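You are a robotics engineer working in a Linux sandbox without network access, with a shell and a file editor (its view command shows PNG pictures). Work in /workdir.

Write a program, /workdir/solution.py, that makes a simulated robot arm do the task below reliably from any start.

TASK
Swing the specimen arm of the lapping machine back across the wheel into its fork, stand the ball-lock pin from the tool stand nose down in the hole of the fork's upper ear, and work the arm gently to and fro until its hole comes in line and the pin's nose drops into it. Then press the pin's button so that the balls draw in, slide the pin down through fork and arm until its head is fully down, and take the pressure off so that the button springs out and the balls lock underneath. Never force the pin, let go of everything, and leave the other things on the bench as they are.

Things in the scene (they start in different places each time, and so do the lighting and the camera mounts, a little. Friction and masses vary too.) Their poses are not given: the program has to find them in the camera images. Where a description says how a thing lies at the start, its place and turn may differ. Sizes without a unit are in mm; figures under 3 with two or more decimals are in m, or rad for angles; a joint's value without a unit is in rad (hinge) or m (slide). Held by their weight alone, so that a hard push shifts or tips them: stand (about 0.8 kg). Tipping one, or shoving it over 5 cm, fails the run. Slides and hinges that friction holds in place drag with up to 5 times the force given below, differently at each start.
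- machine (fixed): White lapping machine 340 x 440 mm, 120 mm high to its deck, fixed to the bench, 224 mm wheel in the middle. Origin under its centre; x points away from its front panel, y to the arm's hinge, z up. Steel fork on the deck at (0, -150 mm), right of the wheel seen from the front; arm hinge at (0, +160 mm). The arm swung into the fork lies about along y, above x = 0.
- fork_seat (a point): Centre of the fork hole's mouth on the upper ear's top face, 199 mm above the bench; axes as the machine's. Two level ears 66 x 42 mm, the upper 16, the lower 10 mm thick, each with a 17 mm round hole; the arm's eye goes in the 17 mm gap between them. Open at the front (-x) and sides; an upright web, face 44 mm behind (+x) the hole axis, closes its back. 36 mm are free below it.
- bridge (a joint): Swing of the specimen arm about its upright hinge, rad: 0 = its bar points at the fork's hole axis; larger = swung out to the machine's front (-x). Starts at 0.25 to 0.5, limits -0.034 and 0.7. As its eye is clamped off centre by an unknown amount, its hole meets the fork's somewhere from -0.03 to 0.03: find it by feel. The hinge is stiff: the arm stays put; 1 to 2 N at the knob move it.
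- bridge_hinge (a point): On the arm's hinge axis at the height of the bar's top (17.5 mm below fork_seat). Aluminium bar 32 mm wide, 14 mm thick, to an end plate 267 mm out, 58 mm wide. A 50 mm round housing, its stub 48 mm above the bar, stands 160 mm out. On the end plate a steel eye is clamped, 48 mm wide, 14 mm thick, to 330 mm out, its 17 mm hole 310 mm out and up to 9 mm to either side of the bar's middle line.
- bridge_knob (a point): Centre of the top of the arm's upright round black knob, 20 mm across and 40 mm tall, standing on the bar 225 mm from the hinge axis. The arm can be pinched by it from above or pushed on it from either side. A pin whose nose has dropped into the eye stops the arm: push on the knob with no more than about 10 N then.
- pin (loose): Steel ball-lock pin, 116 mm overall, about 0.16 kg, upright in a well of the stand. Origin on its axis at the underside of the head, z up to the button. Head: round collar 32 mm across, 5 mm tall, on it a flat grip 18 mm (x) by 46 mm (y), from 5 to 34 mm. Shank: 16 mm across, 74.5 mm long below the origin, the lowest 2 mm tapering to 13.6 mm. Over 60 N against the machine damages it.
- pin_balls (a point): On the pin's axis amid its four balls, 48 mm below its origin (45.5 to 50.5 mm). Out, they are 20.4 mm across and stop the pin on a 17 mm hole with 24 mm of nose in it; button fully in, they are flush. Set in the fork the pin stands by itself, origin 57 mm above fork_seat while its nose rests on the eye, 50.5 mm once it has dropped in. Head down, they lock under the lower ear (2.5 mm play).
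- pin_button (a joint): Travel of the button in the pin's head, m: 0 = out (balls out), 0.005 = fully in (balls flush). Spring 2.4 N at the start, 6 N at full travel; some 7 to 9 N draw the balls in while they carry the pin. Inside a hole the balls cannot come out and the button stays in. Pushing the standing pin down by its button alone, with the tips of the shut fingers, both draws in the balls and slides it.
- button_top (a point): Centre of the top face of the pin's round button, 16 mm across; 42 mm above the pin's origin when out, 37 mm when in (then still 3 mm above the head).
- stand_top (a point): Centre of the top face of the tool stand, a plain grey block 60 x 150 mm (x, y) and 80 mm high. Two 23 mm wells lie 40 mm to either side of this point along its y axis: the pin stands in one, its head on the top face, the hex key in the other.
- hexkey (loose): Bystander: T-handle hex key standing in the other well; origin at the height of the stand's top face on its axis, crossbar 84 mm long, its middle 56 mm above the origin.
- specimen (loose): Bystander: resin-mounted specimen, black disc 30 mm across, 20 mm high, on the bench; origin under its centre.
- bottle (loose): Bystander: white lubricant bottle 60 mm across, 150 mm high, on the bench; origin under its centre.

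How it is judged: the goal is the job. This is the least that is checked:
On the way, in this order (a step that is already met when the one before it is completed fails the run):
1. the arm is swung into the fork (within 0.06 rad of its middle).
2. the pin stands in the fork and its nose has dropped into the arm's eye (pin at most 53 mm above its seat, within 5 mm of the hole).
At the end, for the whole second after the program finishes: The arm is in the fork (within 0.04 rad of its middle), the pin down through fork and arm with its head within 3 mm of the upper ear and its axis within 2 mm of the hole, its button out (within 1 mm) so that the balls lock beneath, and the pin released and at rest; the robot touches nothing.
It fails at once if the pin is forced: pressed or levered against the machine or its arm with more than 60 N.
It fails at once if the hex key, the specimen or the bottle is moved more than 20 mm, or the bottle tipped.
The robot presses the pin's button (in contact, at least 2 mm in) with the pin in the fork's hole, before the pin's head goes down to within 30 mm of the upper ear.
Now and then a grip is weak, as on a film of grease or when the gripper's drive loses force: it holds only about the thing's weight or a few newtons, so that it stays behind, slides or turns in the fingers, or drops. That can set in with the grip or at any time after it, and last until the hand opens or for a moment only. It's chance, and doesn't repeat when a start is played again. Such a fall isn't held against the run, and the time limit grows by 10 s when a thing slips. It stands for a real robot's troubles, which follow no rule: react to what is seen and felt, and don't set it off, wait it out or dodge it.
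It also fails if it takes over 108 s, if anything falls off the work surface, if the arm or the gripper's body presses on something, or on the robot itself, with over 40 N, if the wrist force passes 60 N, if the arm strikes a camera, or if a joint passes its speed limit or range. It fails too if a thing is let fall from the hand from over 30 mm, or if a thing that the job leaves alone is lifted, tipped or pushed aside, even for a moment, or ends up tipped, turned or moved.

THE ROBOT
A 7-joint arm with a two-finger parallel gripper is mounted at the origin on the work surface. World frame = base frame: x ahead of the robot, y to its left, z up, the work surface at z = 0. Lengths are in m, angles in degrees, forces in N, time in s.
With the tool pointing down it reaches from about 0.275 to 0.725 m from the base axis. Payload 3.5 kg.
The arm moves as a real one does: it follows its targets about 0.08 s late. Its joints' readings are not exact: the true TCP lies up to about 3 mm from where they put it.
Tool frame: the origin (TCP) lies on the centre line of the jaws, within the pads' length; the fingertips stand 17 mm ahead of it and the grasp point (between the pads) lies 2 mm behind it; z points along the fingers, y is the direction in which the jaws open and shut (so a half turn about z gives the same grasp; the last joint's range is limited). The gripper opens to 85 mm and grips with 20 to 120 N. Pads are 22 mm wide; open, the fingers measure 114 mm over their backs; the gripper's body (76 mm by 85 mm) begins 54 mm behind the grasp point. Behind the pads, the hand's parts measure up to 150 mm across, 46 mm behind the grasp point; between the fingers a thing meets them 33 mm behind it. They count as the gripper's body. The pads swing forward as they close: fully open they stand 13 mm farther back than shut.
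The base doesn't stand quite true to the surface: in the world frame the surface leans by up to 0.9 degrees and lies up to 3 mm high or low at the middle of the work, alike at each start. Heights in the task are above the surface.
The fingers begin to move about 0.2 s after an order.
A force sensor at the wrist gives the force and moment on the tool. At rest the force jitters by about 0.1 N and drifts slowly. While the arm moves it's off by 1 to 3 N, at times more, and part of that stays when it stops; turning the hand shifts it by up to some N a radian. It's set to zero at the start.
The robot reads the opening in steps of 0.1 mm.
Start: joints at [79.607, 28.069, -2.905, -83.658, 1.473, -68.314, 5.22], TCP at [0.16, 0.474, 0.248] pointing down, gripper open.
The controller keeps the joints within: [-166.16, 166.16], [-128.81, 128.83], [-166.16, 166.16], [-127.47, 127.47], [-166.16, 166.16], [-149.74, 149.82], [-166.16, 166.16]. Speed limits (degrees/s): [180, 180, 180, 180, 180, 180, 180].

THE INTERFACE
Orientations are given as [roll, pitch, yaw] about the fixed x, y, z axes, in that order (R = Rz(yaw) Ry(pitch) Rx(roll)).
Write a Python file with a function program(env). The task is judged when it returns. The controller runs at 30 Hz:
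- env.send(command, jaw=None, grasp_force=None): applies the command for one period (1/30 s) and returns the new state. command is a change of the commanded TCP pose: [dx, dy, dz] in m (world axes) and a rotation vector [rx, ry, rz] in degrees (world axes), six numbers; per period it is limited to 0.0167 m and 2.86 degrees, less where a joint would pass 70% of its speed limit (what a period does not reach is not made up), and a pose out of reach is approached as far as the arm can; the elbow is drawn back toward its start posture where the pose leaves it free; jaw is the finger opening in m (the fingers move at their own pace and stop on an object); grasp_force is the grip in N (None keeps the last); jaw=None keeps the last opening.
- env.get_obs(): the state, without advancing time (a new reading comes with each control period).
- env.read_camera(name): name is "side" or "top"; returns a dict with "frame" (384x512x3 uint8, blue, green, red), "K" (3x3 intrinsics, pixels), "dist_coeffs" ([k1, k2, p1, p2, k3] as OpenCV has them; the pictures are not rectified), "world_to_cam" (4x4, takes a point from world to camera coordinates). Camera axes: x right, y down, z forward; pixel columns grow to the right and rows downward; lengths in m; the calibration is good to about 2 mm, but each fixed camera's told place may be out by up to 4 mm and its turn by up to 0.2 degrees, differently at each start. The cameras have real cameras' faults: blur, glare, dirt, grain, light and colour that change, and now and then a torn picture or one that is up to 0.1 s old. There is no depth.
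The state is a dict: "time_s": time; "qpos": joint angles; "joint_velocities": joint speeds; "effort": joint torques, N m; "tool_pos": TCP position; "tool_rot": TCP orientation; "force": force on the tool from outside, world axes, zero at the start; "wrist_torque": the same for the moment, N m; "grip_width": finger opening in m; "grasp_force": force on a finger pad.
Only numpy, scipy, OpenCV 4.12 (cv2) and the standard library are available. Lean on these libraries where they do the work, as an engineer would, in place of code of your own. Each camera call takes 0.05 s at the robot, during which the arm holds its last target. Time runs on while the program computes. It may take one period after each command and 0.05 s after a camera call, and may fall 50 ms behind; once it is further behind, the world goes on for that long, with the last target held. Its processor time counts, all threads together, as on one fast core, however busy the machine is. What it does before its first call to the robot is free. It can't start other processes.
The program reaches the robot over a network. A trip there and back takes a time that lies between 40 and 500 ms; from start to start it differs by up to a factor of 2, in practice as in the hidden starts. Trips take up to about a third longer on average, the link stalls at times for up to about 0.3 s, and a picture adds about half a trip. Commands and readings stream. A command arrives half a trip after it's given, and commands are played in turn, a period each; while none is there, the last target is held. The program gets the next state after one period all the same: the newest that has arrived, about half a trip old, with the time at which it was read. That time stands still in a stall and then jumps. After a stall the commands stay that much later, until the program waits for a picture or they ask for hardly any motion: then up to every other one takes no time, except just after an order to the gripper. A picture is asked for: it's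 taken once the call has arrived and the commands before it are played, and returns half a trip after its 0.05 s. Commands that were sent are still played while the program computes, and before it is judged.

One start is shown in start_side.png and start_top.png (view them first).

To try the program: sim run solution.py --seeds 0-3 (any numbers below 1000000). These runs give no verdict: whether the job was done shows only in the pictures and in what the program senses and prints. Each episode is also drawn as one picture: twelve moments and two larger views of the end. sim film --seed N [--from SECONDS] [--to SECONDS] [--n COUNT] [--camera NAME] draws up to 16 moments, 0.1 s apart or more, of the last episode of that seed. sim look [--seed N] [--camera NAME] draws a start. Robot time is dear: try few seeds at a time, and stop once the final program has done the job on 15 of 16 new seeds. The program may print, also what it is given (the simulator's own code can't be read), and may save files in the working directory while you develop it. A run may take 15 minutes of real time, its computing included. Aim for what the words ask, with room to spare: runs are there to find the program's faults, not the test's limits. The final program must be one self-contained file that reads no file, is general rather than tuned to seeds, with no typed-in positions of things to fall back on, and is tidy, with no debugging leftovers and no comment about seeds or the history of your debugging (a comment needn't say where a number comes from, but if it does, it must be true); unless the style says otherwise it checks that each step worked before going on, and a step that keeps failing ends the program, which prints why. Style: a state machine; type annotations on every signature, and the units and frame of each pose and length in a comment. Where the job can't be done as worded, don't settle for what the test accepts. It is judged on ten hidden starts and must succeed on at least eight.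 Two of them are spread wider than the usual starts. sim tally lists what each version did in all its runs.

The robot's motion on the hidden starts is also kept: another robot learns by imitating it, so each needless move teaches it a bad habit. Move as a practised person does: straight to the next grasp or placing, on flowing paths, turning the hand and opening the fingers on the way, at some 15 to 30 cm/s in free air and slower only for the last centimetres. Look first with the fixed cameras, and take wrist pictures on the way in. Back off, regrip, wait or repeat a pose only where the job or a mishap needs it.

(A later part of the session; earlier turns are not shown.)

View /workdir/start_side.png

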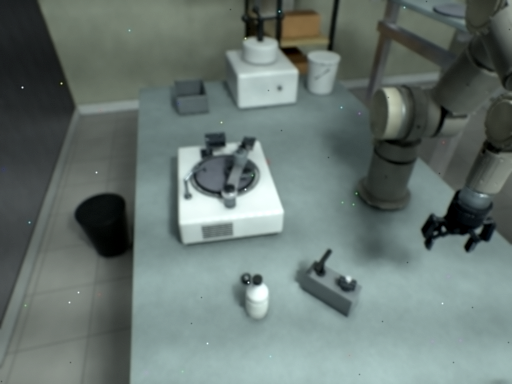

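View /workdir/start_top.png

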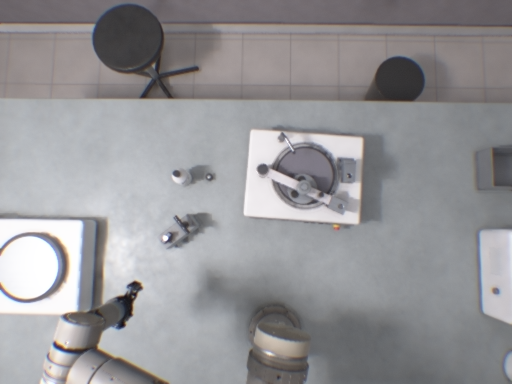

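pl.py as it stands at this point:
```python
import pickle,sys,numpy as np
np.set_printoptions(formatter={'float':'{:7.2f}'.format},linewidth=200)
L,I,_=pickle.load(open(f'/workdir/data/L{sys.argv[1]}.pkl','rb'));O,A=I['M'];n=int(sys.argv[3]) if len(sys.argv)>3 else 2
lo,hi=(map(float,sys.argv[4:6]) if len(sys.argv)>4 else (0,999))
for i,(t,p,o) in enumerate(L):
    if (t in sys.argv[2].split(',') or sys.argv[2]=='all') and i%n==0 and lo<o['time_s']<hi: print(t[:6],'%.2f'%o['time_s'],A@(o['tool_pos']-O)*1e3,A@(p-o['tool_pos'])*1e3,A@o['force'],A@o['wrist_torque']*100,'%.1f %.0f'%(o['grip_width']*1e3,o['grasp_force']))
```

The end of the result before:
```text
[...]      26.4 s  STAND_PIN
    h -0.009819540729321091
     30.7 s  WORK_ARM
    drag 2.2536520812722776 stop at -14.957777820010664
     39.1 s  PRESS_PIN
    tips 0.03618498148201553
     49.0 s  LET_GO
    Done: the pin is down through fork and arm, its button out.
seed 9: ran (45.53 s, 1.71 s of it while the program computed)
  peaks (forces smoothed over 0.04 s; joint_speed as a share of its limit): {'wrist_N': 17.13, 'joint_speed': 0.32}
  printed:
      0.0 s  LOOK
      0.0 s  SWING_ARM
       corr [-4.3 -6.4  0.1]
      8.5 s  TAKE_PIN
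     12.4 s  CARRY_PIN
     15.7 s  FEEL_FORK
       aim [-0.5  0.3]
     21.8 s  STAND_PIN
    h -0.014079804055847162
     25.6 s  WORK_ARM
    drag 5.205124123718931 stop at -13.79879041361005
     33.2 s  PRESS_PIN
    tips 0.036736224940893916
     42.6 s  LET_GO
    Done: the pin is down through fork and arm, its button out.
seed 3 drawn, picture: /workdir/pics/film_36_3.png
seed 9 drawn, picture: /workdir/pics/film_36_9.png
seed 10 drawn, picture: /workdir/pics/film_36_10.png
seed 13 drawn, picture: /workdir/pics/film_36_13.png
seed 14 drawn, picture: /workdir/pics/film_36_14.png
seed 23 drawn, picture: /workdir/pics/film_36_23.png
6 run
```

```bash
cd /workdir; python3 pl.py 13 stand_pin 4; python3 pl.py 13 all 5 33 60; echo; python3 pl.py 9 all 4 32 39
```

View /workdir/pics/film_36_13.png

```text
stand_ 26.53 [ -33.69 -150.22  316.54] [  32.91    0.81  -12.57] [   1.01    1.88   -0.54] [   7.47   22.57   -4.10] 17.5 27
stand_ 26.69 [ -14.83 -149.89  320.32] [  14.05    0.48  -18.12] [   1.68   -0.06   -1.77] [   6.12   15.44   -4.00] 17.5 27
stand_ 26.79 [  -3.36 -149.40  316.06] [   2.58   -0.01  -14.72] [   2.53    0.39   -1.66] [  12.03    7.29   -0.34] 17.5 27
stand_ 26.89 [  -1.35 -149.96  309.87] [   0.57    0.55   -8.92] [   1.07    1.01   -2.37] [   9.50   28.76   -5.36] 17.5 27
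stand_ 27.08 [  -1.01 -149.60  304.21] [   0.22    0.19   -3.46] [   0.95    0.92   -1.25] [  11.17   21.15   -3.48] 17.5 27
stand_ 27.22 [  -0.92 -149.75  302.97] [   0.12    0.34   -2.61] [   1.57    0.55   -1.07] [   8.73   18.10   -1.59] 17.5 27
stand_ 27.37 [  -0.90 -149.59  301.83] [   0.10    0.18   -1.87] [   1.12    0.88   -1.28] [   8.45   18.33   -2.71] 17.5 27
stand_ 27.49 [  -0.97 -149.47  301.20] [   0.17    0.06   -1.65] [   1.35    0.87   -1.34] [   8.34   19.62   -4.28] 17.5 27
stand_ 27.62 [  -1.10 -149.60  300.90] [   0.29    0.19   -1.74] [   1.26    0.79   -1.22] [   8.38   22.54   -4.12] 17.5 27
stand_ 27.77 [  -0.62 -148.70  300.12] [  -0.20   -0.71   -1.36] [   1.23    1.31   -1.40] [  11.15   20.20   -4.65] 17.5 27
stand_ 27.88 [  -0.63 -148.76  299.63] [  -0.19   -0.66   -1.28] [   1.13    1.09   -1.03] [  10.41   19.98   -3.42] 17.5 27
stand_ 28.00 [  -0.79 -149.14  299.15] [  -0.03   -0.27   -1.20] [   0.88    0.85   -0.97] [  10.34   19.73   -4.43] 17.5 27
stand_ 28.14 [  -0.86 -149.28  298.56] [   0.03   -0.13   -1.01] [   0.92    0.55   -1.15] [   9.41   21.12   -3.05] 17.5 27
stand_ 28.23 [  -0.89 -149.31  298.25] [   0.05   -0.10   -1.11] [   1.05    0.72   -1.12] [   9.81   21.21   -2.88] 17.5 27
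stand_ 28.41 [  -0.84 -149.41  298.32] [   0.00   -0.01   -1.63] [   0.92    0.55   -1.24] [   8.95   20.43   -3.16] 17.5 27
stand_ 28.56 [  -0.86 -149.38  297.89] [   0.02   -0.03   -1.72] [   0.70    1.11   -0.99] [   9.96   19.78   -2.10] 17.5 27
stand_ 28.69 [  -0.81 -149.40  297.55] [  -0.03   -0.01   -2.08] [   1.18    0.62   -0.90] [   9.39   13.71   -2.79] 17.5 27
stand_ 28.78 [  -0.77 -149.41  297.33] [  -0.07   -0.00   -2.69] [   1.59    0.47   -1.08] [   5.71    9.53   -3.00] 17.5 27
stand_ 28.95 [  -0.72 -149.39  296.74] [  -0.12   -0.02   -3.07] [   2.01    0.40   -1.16] [   1.94   -3.22   -3.64] 17.5 27
stand_ 29.09 [  -0.73 -149.40  296.19] [  -0.12   -0.01   -3.72] [   2.44    0.08   -1.18] [   0.85  -10.40   -2.60] 17.5 27
stand_ 29.23 [  -0.73 -149.38  295.51] [  -0.10   -0.03   -4.50] [   2.27    0.48   -1.22] [  -0.74  -15.05   -2.71] 17.5 27
stand_ 29.36 [  -0.72 -149.34  294.73] [  -0.08   -0.09   -5.32] [   2.39    0.23   -1.90] [  -5.43  -17.34   -3.19] 17.5 27
stand_ 29.46 [  -0.69 -149.29  294.08] [  -0.07   -0.15   -6.28] [   2.46    0.68   -1.64] [  -6.57  -17.68   -5.03] 17.5 27
stand_ 29.62 [  -0.61 -149.16  292.77] [  -0.12   -0.31   -6.56] [   2.32   -0.17   -1.36] [ -12.90  -10.46   -3.77] 17.5 27
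stand_ 29.73 [  -0.53 -149.09  291.87] [  -0.19   -0.42   -7.27] [   2.02   -0.12   -1.11] [ -17.04   -2.84   -4.86] 17.5 27
stand_ 29.88 [  -0.72 -149.53  290.44] [  -0.00   -0.00   -7.44] [   2.38    1.25   -1.18] [  10.16   -7.25   -2.08] 17.5 27
stand_ 30.02 [  -0.75 -149.77  288.97] [   0.03    0.24   -6.76] [   1.83    1.01   -0.60] [   9.02   -6.31   -1.37] 17.5 27
stand_ 30.17 [  -0.74 -149.76  286.47] [   0.03    0.23   -4.26] [   2.13    0.87   -1.65] [   8.13  -18.94    0.11] 17.5 27
stand_ 30.27 [  -0.76 -149.84  285.06] [   0.04    0.31   -2.86] [   2.78    0.82   -1.30] [   8.77  -24.44   -1.02] 17.5 27
stand_ 30.42 [  -0.80 -149.90  283.18] [   0.08    0.37   -0.97] [   3.28    1.12   -0.97] [  15.28  -28.03    0.00] 17.5 27
stand_ 30.56 [  -0.86 -149.89  282.04] [   0.14    0.36    0.17] [   3.53    0.91   -1.54] [  13.07  -45.48   -0.96] 17.5 27
stand_ 30.69 [  -1.14 -150.23  282.22] [   0.42    0.70   -0.01] [   0.95    0.13    0.46] [   4.42   11.59   -2.91] 27.1 0
work_a 33.02 [   5.94  -67.30  312.03] [   0.39    2.38  -68.19] [   0.42    0.73    2.01] [  -0.41   18.59    0.32] 34.0 0
work_a 33.18 [   6.45  -64.78  299.94] [  -0.34   -0.14  -71.41] [  -0.43    1.17    1.76] [   1.32   18.89    0.13] 34.0 0
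work_a 33.36 [   7.67  -65.44  273.71] [  -2.13    0.53  -51.30] [   1.57   -0.97   -0.92] [   1.89   15.30    0.97] 34.0 0
work_a 33.52 [   5.29  -66.02  241.67] [  -0.44    1.10  -21.62] [   0.53   -0.31   -1.69] [  -0.38   24.93    0.38] 34.0 0
work_a 33.69 [   6.31  -65.44  228.43] [  -2.25    0.53   -8.75] [   0.56    1.04   -1.08] [  -1.61   19.85    0.10] 34.0 0
work_a 33.86 [   5.69  -65.14  222.85] [  -2.29    0.23   -3.17] [   0.34   -0.06    0.83] [  -0.97   19.28   -0.10] 34.0 0
work_a 34.00 [   4.86  -64.93  220.53] [  -2.13    0.01   -0.85] [   0.61    0.16   -0.09] [   0.13   18.20    2.08] 34.0 0
work_a 34.18 [   2.91  -64.49  218.95] [  -0.84   -0.42    0.73] [   0.21    0.42    0.17] [   0.02   21.17    0.07] 34.0 0
work_a 34.35 [   2.96  -64.75  219.50] [  -1.56   -0.16    0.17] [   0.01    0.42    0.09] [  -0.44   18.65   -0.23] 34.0 0
work_a 34.51 [   2.46  -64.78  219.54] [  -1.73   -0.13    0.14] [  -0.22    0.20    0.10] [  -0.41   18.37   -0.87] 34.0 0
work_a 34.67 [   1.90  -64.82  219.60] [  -1.83   -0.10    0.08] [   0.06    0.35    0.04] [  -1.62   17.97   -1.49] 34.0 0
work_a 34.83 [   1.30  -64.84  219.62] [  -1.90   -0.08    0.05] [   0.14    0.23   -0.43] [   0.63   17.87    0.97] 34.0 0
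work_a 35.02 [   0.59  -64.85  219.65] [  -1.85   -0.06    0.03] [   0.55    0.44   -0.12] [   0.57   19.38    2.95] 34.0 0
work_a 35.17 [  -0.00  -64.84  219.65] [  -1.93   -0.07    0.03] [   0.23    0.22   -0.04] [   0.99   21.46    1.57] 34.0 0
work_a 35.34 [  -0.37  -64.81  219.72] [  -2.23   -0.10   -0.04] [   2.48   -0.32   -1.04] [  -6.88  -14.62   -0.16] 34.0 1
work_a 35.52 [  -1.15  -64.86  219.71] [  -2.11   -0.05   -0.04] [   2.78   -0.04   -0.59] [ -12.82  -21.22   -3.44] 34.0 1
work_a 35.68 [  -1.93  -64.90  219.72] [  -2.00   -0.01   -0.04] [   2.75   -0.39   -0.90] [ -13.35  -23.40   -2.78] 34.0 1
work_a 35.86 [  -2.71  -64.94  219.70] [  -1.88    0.03   -0.03] [   2.86   -0.54   -0.89] [ -15.56  -22.74   -5.31] 34.0 1
work_a 36.00 [  -3.31  -64.96  219.70] [  -1.96    0.05   -0.03] [   3.24   -1.25   -1.40] [ -20.50  -23.49   -4.52] 34.0 1
work_a 36.17 [  -4.03  -64.99  219.69] [  -1.90    0.07   -0.02] [   3.24   -0.96   -1.03] [ -24.29  -24.29   -5.38] 34.0 1
work_a 36.31 [  -4.57  -65.01  219.70] [  -2.03    0.09   -0.03] [   3.30   -1.03   -0.77] [ -27.48  -23.43   -7.63] 34.0 1
work_a 36.52 [  -5.41  -65.03  219.70] [  -1.45    0.11   -0.02] [   3.61   -1.52   -1.57] [ -32.66  -23.90   -7.32] 34.0 1
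work_a 36.68 [  -6.03  -65.03  219.73] [  -1.50    0.11   -0.05] [   3.11   -1.52   -1.14] [ -32.79  -22.60   -9.31] 34.0 1
work_a 36.81 [  -6.42  -64.97  219.80] [  -1.78    0.05   -0.13] [   3.26   -1.34   -1.35] [ -33.10  -23.86   -9.45] 34.0 1
work_a 37.02 [  -7.05  -64.96  219.72] [  -1.82    0.05   -0.04] [   2.81   -1.83   -0.57] [ -39.81  -29.47  -11.97] 34.0 1
work_a 37.19 [  -7.53  -64.98  219.79] [  -2.00    0.06   -0.11] [   2.62   -2.00   -1.07] [ -40.16  -24.18  -12.47] 34.0 1
work_a 37.33 [  -7.87  -64.92  219.88] [  -2.33    0.01   -0.20] [   2.52   -1.80   -1.06] [ -33.13  -21.53  -10.59] 34.0 1
work_a 37.52 [  -8.30  -64.89  219.99] [  -2.56   -0.03   -0.31] [   2.90   -0.95   -1.36] [ -26.08  -20.49   -7.12] 34.0 1
work_a 37.67 [  -9.18  -64.94  219.74] [  -2.35    0.03   -0.06] [   2.59   -1.21    1.12] [ -24.28  -31.88   -8.33] 34.0 1
work_a 37.83 [  -9.89  -64.98  219.58] [  -2.31    0.07    0.09] [   2.01   -1.22    2.76] [ -21.63  -41.51   -7.93] 34.0 1
work_a 38.01 [ -10.79  -64.89  219.23] [  -2.07   -0.03    0.45] [   2.57   -0.67    3.23] [ -18.78  -44.25   -6.44] 34.0 1
work_a 38.18 [ -11.92  -64.76  219.08] [  -1.61   -0.15    0.59] [   2.33   -1.20    1.05] [ -22.68  -28.24   -5.85] 34.0 1
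work_a 38.29 [ -12.39  -64.77  219.18] [  -1.81   -0.14    0.49] [   2.53   -1.33   -0.05] [ -22.99  -25.42   -5.23] 34.0 1
work_a 38.50 [ -13.54  -64.60  219.13] [  -1.32   -0.31    0.55] [   0.53   -0.10    0.10] [  -2.86    7.54    0.15] 34.0 0
work_a 38.67 [ -13.72  -64.55  219.32] [  -1.81   -0.37    0.36] [   2.26   -0.07   -1.28] [  -7.65   -5.28   -0.64] 34.0 1
work_a 38.86 [ -14.38  -64.60  219.49] [  -1.82   -0.32    0.18] [   2.53    0.01   -1.35] [   0.69   -8.06    2.36] 34.0 1
work_a 38.98 [ -14.73  -64.61  219.55] [  -2.14   -0.31    0.13] [   3.70   -0.03   -2.37] [   0.55  -24.66    1.77] 34.0 1
press_ 39.17 [ -15.06  -64.57  219.60] [  -0.13   -0.34    0.81] [   6.60   -0.55   -4.52] [  -9.16  -75.02   -2.36] 34.0 3
press_ 39.37 [ -15.27  -64.54  219.63] [   3.86   -0.37   14.26] [   9.49   -1.08   -6.78] [ -23.06 -118.13   -7.93] 34.0 4
press_ 39.37 [ -15.27  -64.54  219.63] [   4.00   -0.37   45.11] [   9.49   -1.08   -6.78] [ -23.06 -118.13   -7.93] 34.0 4
press_ 39.68 [ -15.39  -64.45  221.33] [   4.14   -0.61   84.19] [   4.13    0.96   -4.02] [   3.79  -44.86    2.26] 34.0 2
press_ 39.82 [ -13.59  -64.54  231.34] [   3.37   -9.55   98.91] [  -0.06   -0.12   -0.76] [  -3.15   18.37    0.62] 34.0 0
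press_ 40.02 [ -13.00  -63.76  271.22] [   5.17  -31.16   69.54] [   0.68   -0.75   -0.59] [  -0.31   21.01    0.47] 34.0 0
press_ 40.16 [ -11.57  -64.27  306.05] [   7.58  -64.30   33.24] [   0.99    0.59    1.35] [   3.67   16.69    1.44] 19.4 0
press_ 40.34 [ -10.16  -74.09  333.98] [   8.25  -72.72   -5.87] [   1.57    1.32    1.62] [   2.77   19.49    2.40] 0.0 0
press_ 40.52 [  -7.18  -99.11  344.27] [   5.62  -50.76  -24.55] [  -0.86    0.49   -0.04] [   6.63   19.14    2.11] 0.0 0
press_ 40.66 [  -4.20 -127.83  341.44] [   2.66  -22.29  -25.33] [   1.56   -0.65    2.66] [  -8.67   16.58   -2.36] 0.0 0
press_ 40.86 [  -2.31 -148.08  325.57] [   0.78   -2.04  -11.09] [   0.63   -0.38   -0.52] [  -6.37   19.22   -1.10] 0.0 0
press_ 40.99 [  -0.97 -148.13  320.43] [  -0.56   -1.99   -7.94] [   1.31    0.65   -0.04] [  -0.07   18.55    0.50] 0.0 0
press_ 41.19 [  -1.25 -149.21  316.71] [  -0.28   -0.91   -6.23] [   0.31   -0.16   -0.11] [  -0.97   21.06    0.91] 0.0 0
press_ 41.36 [  -1.32 -149.77  314.52] [  -0.21   -0.35   -6.03] [   0.08   -0.02    0.23] [  -0.37   19.94    0.22] 0.0 0
press_ 41.52 [  -1.52 -149.99  312.24] [  -0.01   -0.13   -5.75] [   0.35   -0.07   -0.43] [  -0.76   20.67    0.02] 0.0 0
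press_ 41.68 [  -1.55 -150.08  310.18] [   0.02   -0.04   -5.70] [   0.05    0.23    0.08] [  -1.60   19.18    0.31] 0.0 0
press_ 41.83 [  -1.40 -150.31  308.86] [  -0.14    0.18   -6.38] [  -0.21   -0.23    3.26] [   2.74   13.15    1.17] -0.0 2
press_ 42.02 [  -1.30 -150.31  306.85] [  -0.23    0.19   -6.37] [   0.53    0.57    5.25] [   0.80    2.46    2.21] -0.0 2
press_ 42.19 [  -1.72 -149.92  303.62] [   0.19   -0.20   -5.13] [   0.77    0.10    0.16] [  -1.85   18.11    1.94] -0.0 0
press_ 42.37 [  -1.72 -150.00  301.41] [   0.19   -0.12   -4.93] [   0.24   -0.23    0.43] [  -1.31   17.83   -1.24] 0.0 0
press_ 42.52 [  -1.65 -150.12  299.92] [   0.12    0.00   -5.44] [   0.51   -0.11   -0.02] [   0.99   17.78    1.65] 0.0 0
press_ 42.68 [  -1.64 -150.24  298.19] [   0.11    0.12   -5.70] [   0.29   -0.24    0.94] [  -1.89   19.23    0.64] 0.0 0
press_ 42.85 [  -1.70 -150.31  296.01] [   0.16    0.19   -5.53] [   0.53    0.16    0.25] [  -2.36   19.14    2.29] 0.0 0
press_ 43.00 [  -1.72 -150.44  294.30] [   0.19    0.32   -5.82] [   0.67   -0.17    0.40] [  -1.37   19.02    1.94] 0.0 0
press_ 43.19 [  -1.78 -150.57  292.01] [   0.25    0.45   -5.52] [   0.43   -0.00    0.26] [  -1.27   18.60    0.33] 0.0 0
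press_ 43.34 [  -1.84 -150.70  290.21] [   0.31    0.58   -5.73] [   0.14   -0.14   -0.16] [  -0.26   18.01    1.54] 0.0 0
press_ 43.49 [  -1.57 -150.49  288.71] [   0.03    0.37   -6.23] [   0.23   -0.23    2.19] [   0.27   13.65    1.80] -0.0 1
press_ 43.69 [  -1.73 -149.91  285.63] [   0.20   -0.21   -5.15] [  -0.30    0.69   -0.52] [   0.63   19.77   -0.33] 0.0 0
press_ 43.83 [  -1.63 -150.02  284.08] [   0.09   -0.10   -5.59] [   0.76   -0.16   -0.10] [  -1.22   19.60    1.24] 0.0 0
press_ 44.01 [  -1.58 -150.07  282.18] [   0.05   -0.05   -5.70] [   0.01   -0.38   -0.37] [   0.42   18.96    0.32] 0.0 0
press_ 44.19 [  -1.57 -150.07  280.00] [   0.04   -0.05   -5.51] [   0.45    0.18    0.75] [  -2.40   18.55    0.82] 0.0 0
press_ 44.35 [  -1.57 -150.08  278.11] [   0.04   -0.04   -5.62] [  -0.31   -0.20    0.13] [  -1.01   18.13   -0.46] 0.0 0
press_ 44.51 [  -1.57 -150.08  276.22] [   0.03   -0.04   -5.73] [   0.45   -0.51    0.19] [   0.10   18.34    1.68] 0.0 0
press_ 44.67 [  -1.57 -150.09  274.32] [   0.03   -0.04   -5.83] [   0.07   -0.22    0.00] [   0.34   19.10    0.82] 0.0 0
press_ 44.86 [  -1.57 -150.09  272.02] [   0.04   -0.03   -5.53] [  -0.34    0.75   -0.15] [  -2.16   19.85   -0.73] 0.0 0
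press_ 45.01 [  -1.56 -150.08  270.22] [   0.03   -0.04   -5.73] [   0.20   -0.21    0.13] [  -1.38   17.79   -0.03] 0.0 0
press_ 45.17 [  -1.56 -150.09  268.22] [   0.03   -0.03   -5.73] [   0.78   -0.40    0.61] [  -0.08   17.39   -0.94] 0.0 0
press_ 45.33 [  -1.57 -150.09  266.31] [   0.03   -0.03   -5.83] [   0.60    0.03   -0.31] [  -0.79   18.82    0.50] 0.0 0
press_ 45.49 [  -1.56 -150.09  264.42] [   0.03   -0.03   -5.94] [   0.21   -0.17    0.40] [  -0.66   19.30   -0.61] 0.0 0
press_ 45.67 [  -1.56 -150.08  262.21] [   0.03   -0.04   -4.33] [   0.70   -0.12    0.40] [  -1.37   19.90    2.28] 0.0 0
press_ 45.86 [  -1.57 -150.09  260.02] [   0.03   -0.03   -2.47] [   0.58   -0.17    0.07] [  -0.30   18.86    1.87] 0.0 0
press_ 45.97 [  -1.56 -150.09  258.72] [   0.03   -0.03   -1.50] [   0.38   -0.37    1.86] [   0.84   17.27    2.89] -0.0 1
press_ 46.18 [  -1.49 -150.13  257.86] [  -0.04    0.01   -0.98] [   0.03    0.53    3.27] [  10.05   27.45    4.47] 0.0 1
press_ 46.34 [  -1.50 -150.14  257.39] [  -0.03    0.02   -0.84] [  -0.28    0.63    3.44] [  10.10   26.47    4.08] -0.0 2
press_ 46.51 [  -1.51 -150.14  257.03] [  -0.02    0.02   -0.81] [  -0.17    0.42    3.93] [  10.23   23.13    3.51] -0.0 2
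press_ 46.66 [  -1.52 -150.14  256.69] [  -0.01    0.02   -0.81] [  -0.05    0.63    4.09] [   9.96   21.12    4.31] -0.0 2
press_ 46.86 [  -1.52 -150.13  256.30] [  -0.01    0.01   -0.74] [   0.09    0.33    4.45] [  10.09   19.04    4.44] -0.0 2
press_ 47.01 [  -1.53 -150.12  255.98] [  -0.01    0.00   -0.76] [   0.17    0.34    4.63] [   7.66   20.12    4.72] -0.0 2
press_ 47.19 [  -1.53 -150.13  255.57] [  -0.01    0.01   -0.69] [  -0.23    0.17    4.71] [   8.86   20.10    2.41] -0.0 2
press_ 47.36 [  -1.53 -150.13  255.22] [  -0.00    0.01   -0.67] [  -0.38    0.37    5.05] [  11.26   18.29    2.42] -0.0 2
press_ 47.52 [  -1.54 -150.13  254.91] [   0.01    0.01   -0.69] [  -0.31    0.40    5.14] [   9.94   16.52    2.78] -0.0 2
press_ 47.68 [  -1.53 -150.13  254.62] [   0.00    0.01   -0.74] [  -0.34    0.14    5.47] [  11.02   17.52    4.03] -0.0 3
press_ 47.84 [  -1.53 -150.13  254.34] [  -0.00    0.01   -0.79] [  -0.56    0.06    5.69] [  10.60   18.24    3.16] -0.0 3
press_ 48.02 [  -1.52 -150.14  253.98] [  -0.01    0.02   -0.76] [  -0.37   -0.05    6.21] [  11.51   19.68    3.29] -0.0 3
press_ 48.17 [  -1.52 -150.14  253.80] [  -0.02    0.02   -0.91] [  -0.59    0.12    6.30] [  11.10   20.76    4.85] -0.0 3
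press_ 48.36 [  -1.50 -150.17  253.51] [  -0.03    0.05   -0.96] [  -0.81    0.58    7.11] [  19.15   24.03    5.53] -0.0 3
press_ 48.52 [  -1.47 -150.18  253.45] [  -0.06    0.06   -1.23] [  -1.41    0.80    8.64] [  25.27   30.24    5.74] -0.0 4
press_ 48.64 [  -1.45 -150.20  253.43] [  -0.09    0.08   -1.54] [  -1.81    1.04    9.58] [  29.98   32.50    6.07] -0.0 5
press_ 48.85 [  -1.31 -150.30  253.38] [  -0.22    0.18   -1.83] [  -1.72    1.28   10.43] [  32.65   30.08    9.49] -0.0 5
press_ 49.02 [  -1.19 -150.41  253.27] [  -0.34    0.29   -2.05] [  -2.49    1.96   13.64] [  43.70   31.88    7.87] -0.0 7
let_go 49.18 [  -1.16 -150.42  253.25] [  -0.37    0.30   -0.03] [  -3.01    2.07   14.42] [  48.49   36.99   11.25] -0.0 7
let_go 49.33 [  -1.12 -150.46  253.22] [  -0.42    0.34    1.99] [  -3.16    2.30   15.19] [  53.22   38.80   11.37] -0.0 8
let_go 49.52 [  -1.38 -150.34  253.28] [  -0.15    0.22    3.93] [  -0.03    0.61   12.20] [  20.17  -20.21    5.28] -0.0 6
let_go 49.69 [  -1.82 -150.27  253.75] [   0.28    0.15    5.46] [   1.95    0.19    5.57] [  -0.78  -37.58   -0.95] -0.0 3
let_go 49.86 [  -1.96 -150.08  254.75] [   0.43   -0.04    7.87] [   1.24   -0.92    5.42] [ -22.85  -24.29   -3.89] -0.0 3
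let_go 50.02 [  -2.21 -149.55  255.96] [   0.68   -0.57   23.93] [   1.79   -1.62    3.58] [ -34.27  -12.47   -5.45] -0.0 2
let_go 50.14 [  -1.93 -149.20  258.57] [   0.40   -0.92   34.67] [   0.45   -1.04    1.88] [ -29.58    9.03   -5.78] -0.0 1
let_go 50.32 [  -2.47 -148.67  270.13] [   0.94   -1.45   28.48] [   1.51    0.23    0.09] [  -0.32   21.65   -0.36] 0.0 0

work_a 32.12 [ -10.22  -65.32  220.08] [  -1.86    0.45   -0.08] [   5.00   -2.34   -4.85] [ -51.64  -91.21   -5.45] 34.0 2
work_a 32.24 [ -10.74  -65.32  220.07] [  -1.88    0.45   -0.07] [   4.68   -2.34   -4.83] [ -52.51  -90.04   -5.35] 34.0 2
work_a 32.39 [ -11.35  -65.34  220.07] [  -1.80    0.47   -0.07] [   4.88   -2.36   -4.77] [ -53.91  -89.96   -4.48] 34.0 2
work_a 32.48 [ -11.69  -65.35  220.08] [  -2.00    0.48   -0.08] [   4.77   -2.54   -4.57] [ -53.65  -87.84   -5.55] 34.0 2
work_a 32.65 [ -12.58  -65.29  220.17] [  -1.64    0.42   -0.17] [   3.91   -2.29   -3.63] [ -50.37  -78.67   -5.60] 34.0 2
work_a 32.78 [ -12.92  -65.29  220.15] [  -1.83    0.42   -0.15] [   4.49   -3.11   -3.30] [ -59.87  -86.51   -7.46] 34.0 2
work_a 32.92 [ -13.48  -65.29  220.17] [  -1.81    0.42   -0.17] [   5.23   -3.18   -4.18] [ -61.30  -96.75   -5.37] 34.0 2
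work_a 33.05 [ -13.70  -65.29  220.17] [  -2.12    0.42   -0.17] [   6.54   -3.47   -5.00] [ -69.41 -120.66   -6.61] 34.0 3
work_a 33.19 [ -13.80  -65.29  220.18] [  -2.55    0.42   -0.18] [   8.57   -4.18   -6.61] [ -76.69 -154.32   -6.99] 34.0 4
press_ 33.32 [ -13.88  -65.28  220.19] [   1.65    0.41    3.70] [  10.00   -4.40   -7.87] [ -83.21 -187.92   -8.06] 34.0 5
press_ 33.46 [ -13.98  -65.28  220.20] [   3.62    0.41   18.86] [  11.76   -4.89   -9.71] [ -94.97 -224.29  -10.67] 34.0 6
press_ 33.59 [ -14.01  -65.25  220.32] [   3.66    0.38   44.75] [  11.78   -4.34  -13.49] [ -92.58 -219.78  -10.62] 34.0 6
press_ 33.73 [ -13.59  -63.68  226.67] [   3.24   -1.19   71.68] [   0.75    0.08   -0.12] [   2.76   -4.55   -1.01] 34.0 0
press_ 33.86 [ -12.69  -63.64  244.30] [   2.94   -5.42   77.71] [   0.63   -0.22    1.95] [   0.54   -3.82   -1.11] 34.0 0
press_ 33.98 [ -12.86  -63.75  271.85] [   4.86  -17.30   63.14] [  -0.28    0.61   -0.82] [   0.18   -1.46    1.41] 34.0 0
press_ 34.12 [ -11.36  -64.10  305.62] [   6.29  -37.19   34.83] [   0.83    0.23    1.82] [   3.58    0.03   -1.24] 19.4 0
press_ 34.23 [ -10.30  -68.08  323.88] [   9.24  -60.80   14.23] [  -0.00   -0.64    0.70] [   5.55   -0.87    0.07] 3.2 0
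press_ 34.38 [  -8.29  -83.67  338.80] [   9.56  -61.33   -9.54] [   0.88    1.33    1.64] [   3.99    2.36   -0.91] 0.0 0
press_ 34.52 [  -4.55 -107.98  342.46] [   6.45  -41.28  -21.30] [   0.19    1.27    0.49] [   4.19    0.75   -0.78] 0.0 0
press_ 34.65 [  -1.56 -133.83  337.50] [   3.56  -16.11  -20.74] [   0.11   -0.36    0.86] [ -11.29   -2.38   -1.21] 0.0 0
press_ 34.79 [   1.14 -147.12  326.66] [   0.86   -2.88  -11.66] [  -0.05   -1.81   -0.70] [  -6.83   -4.77   -0.55] 0.0 0
press_ 34.88 [   1.80 -148.41  321.49] [   0.20   -1.59   -8.09] [   0.73    0.10   -0.94] [  -1.34   -0.33   -0.21] 0.0 0
press_ 35.06 [   2.07 -148.83  316.45] [  -0.07   -1.17   -4.65] [   0.16   -0.43   -0.24] [   0.32   -0.51    0.86] 0.0 0
press_ 35.18 [   2.09 -149.38  315.09] [  -0.09   -0.62   -4.89] [  -0.91   -0.17    0.11] [   0.51   -0.77   -0.85] 0.0 0
press_ 35.32 [   2.13 -149.65  313.31] [  -0.13   -0.35   -4.71] [  -0.19    0.64   -0.05] [  -0.69   -2.08   -0.78] 0.0 0
press_ 35.43 [   1.99 -149.83  311.66] [   0.01   -0.17   -4.66] [  -0.32    0.22   -0.30] [   0.55    0.27   -0.96] 0.0 0
press_ 35.58 [   1.99 -149.93  309.79] [   0.01   -0.07   -4.39] [  -0.48   -0.07   -0.12] [  -1.03   -0.99   -0.88] 0.0 0
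press_ 35.72 [   1.99 -150.00  308.22] [   0.01   -0.00   -4.42] [  -0.37    0.40    2.21] [  -0.53    4.47   -1.09] 0.0 1
press_ 35.83 [   2.18 -150.16  307.26] [  -0.18    0.16   -5.06] [  -0.39    0.49    3.83] [   1.98    0.69   -1.43] -0.0 2
press_ 35.98 [   2.18 -150.12  305.37] [  -0.18    0.12   -4.77] [  -0.80    0.67    5.15] [   2.54   -1.97   -1.66] -0.0 3
press_ 36.12 [   1.90 -149.88  303.29] [   0.10   -0.12   -4.29] [  -0.01    0.38   -0.06] [   0.44    4.37   -1.43] -0.0 0
press_ 36.23 [   1.69 -149.76  301.34] [   0.31   -0.24   -3.94] [   0.25    0.24    0.07] [  -0.24   -0.17    0.76] 0.0 0
press_ 36.39 [   1.93 -149.84  299.87] [   0.07   -0.16   -4.07] [   0.06    0.03    0.33] [  -0.59   -0.69    0.08] 0.0 0
press_ 36.45 [   1.93 -149.86  299.22] [   0.07   -0.14   -5.02] [  -0.60   -0.26   -0.01] [   0.62   -0.70   -1.77] 0.0 0
press_ 36.63 [   1.93 -150.01  297.10] [   0.07    0.01   -3.30] [  -0.27   -0.15   -0.61] [  -0.33   -0.70   -0.76] 0.0 0
press_ 36.79 [   1.91 -149.98  295.41] [   0.09   -0.02   -3.21] [  -0.04    0.17   -0.28] [   0.20   -0.88    1.18] 0.0 0
press_ 36.92 [   1.94 -149.93  294.08] [   0.06   -0.07   -3.48] [   0.28    0.16   -0.02] [  -1.10   -0.29   -0.87] 0.0 0
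press_ 37.05 [   2.08 -149.83  292.89] [  -0.08   -0.17   -3.89] [   0.31    0.18    0.10] [   0.21    0.29   -1.63] 0.0 0
press_ 37.15 [   2.03 -149.82  291.60] [  -0.03   -0.18   -4.20] [  -0.47    0.39    0.51] [  -0.88   -0.07   -1.02] 0.0 0
press_ 37.33 [   2.09 -149.75  289.47] [  -0.09   -0.25   -3.67] [  -0.00    0.35    0.25] [  -0.55   -0.75   -1.50] 0.0 0
press_ 37.44 [   2.16 -149.75  288.15] [  -0.16   -0.25   -3.95] [   0.24    0.56    2.19] [   3.11    2.07   -0.10] 0.0 1
press_ 37.59 [   2.33 -150.00  286.85] [  -0.33   -0.00   -4.25] [  -0.83    0.35    5.01] [   4.38   14.76   -0.84] 0.0 3
press_ 37.73 [   2.24 -149.72  284.65] [  -0.24   -0.28   -3.65] [   0.26    0.76   -0.59] [   1.40   -0.00   -0.21] 0.0 0
press_ 37.84 [   2.01 -149.83  282.96] [  -0.01   -0.17   -3.56] [   0.52   -0.01   -0.41] [   0.41   -0.41    0.87] 0.0 0
press_ 37.98 [   1.93 -150.33  281.68] [   0.07    0.33   -3.88] [   0.54   -0.24    0.24] [  -0.87    0.52   -0.31] 0.0 0
press_ 38.12 [   1.84 -150.53  279.94] [   0.16    0.53   -3.74] [   0.01   -0.06    0.00] [  -1.98    0.22    0.38] 0.0 0
press_ 38.25 [   1.79 -150.70  278.47] [   0.21    0.70   -3.87] [   0.21    0.29   -0.14] [  -0.46    0.13    0.57] 0.0 0
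press_ 38.39 [   1.79 -150.59  276.77] [   0.21    0.59   -3.77] [   0.18    0.14   -0.05] [   0.91   -0.52   -0.04] 0.0 0
press_ 38.52 [   1.92 -150.22  275.25] [   0.08    0.22   -3.85] [  -0.35   -0.38   -0.15] [   0.06   -0.06   -0.78] 0.0 0
press_ 38.64 [   1.95 -150.08  273.75] [   0.05    0.08   -3.95] [   0.06    0.09   -0.17] [   0.96   -1.27   -1.12] 0.0 0
press_ 38.79 [   2.13 -150.19  272.25] [  -0.13    0.19   -4.05] [   0.44   -0.33    2.98] [  -2.56   -2.79   -0.35] 0.0 1
press_ 38.91 [   2.35 -150.33  271.18] [  -0.35    0.33   -4.58] [   0.29    0.20    5.34] [  -2.57   -9.19    0.86] 0.0 3
```

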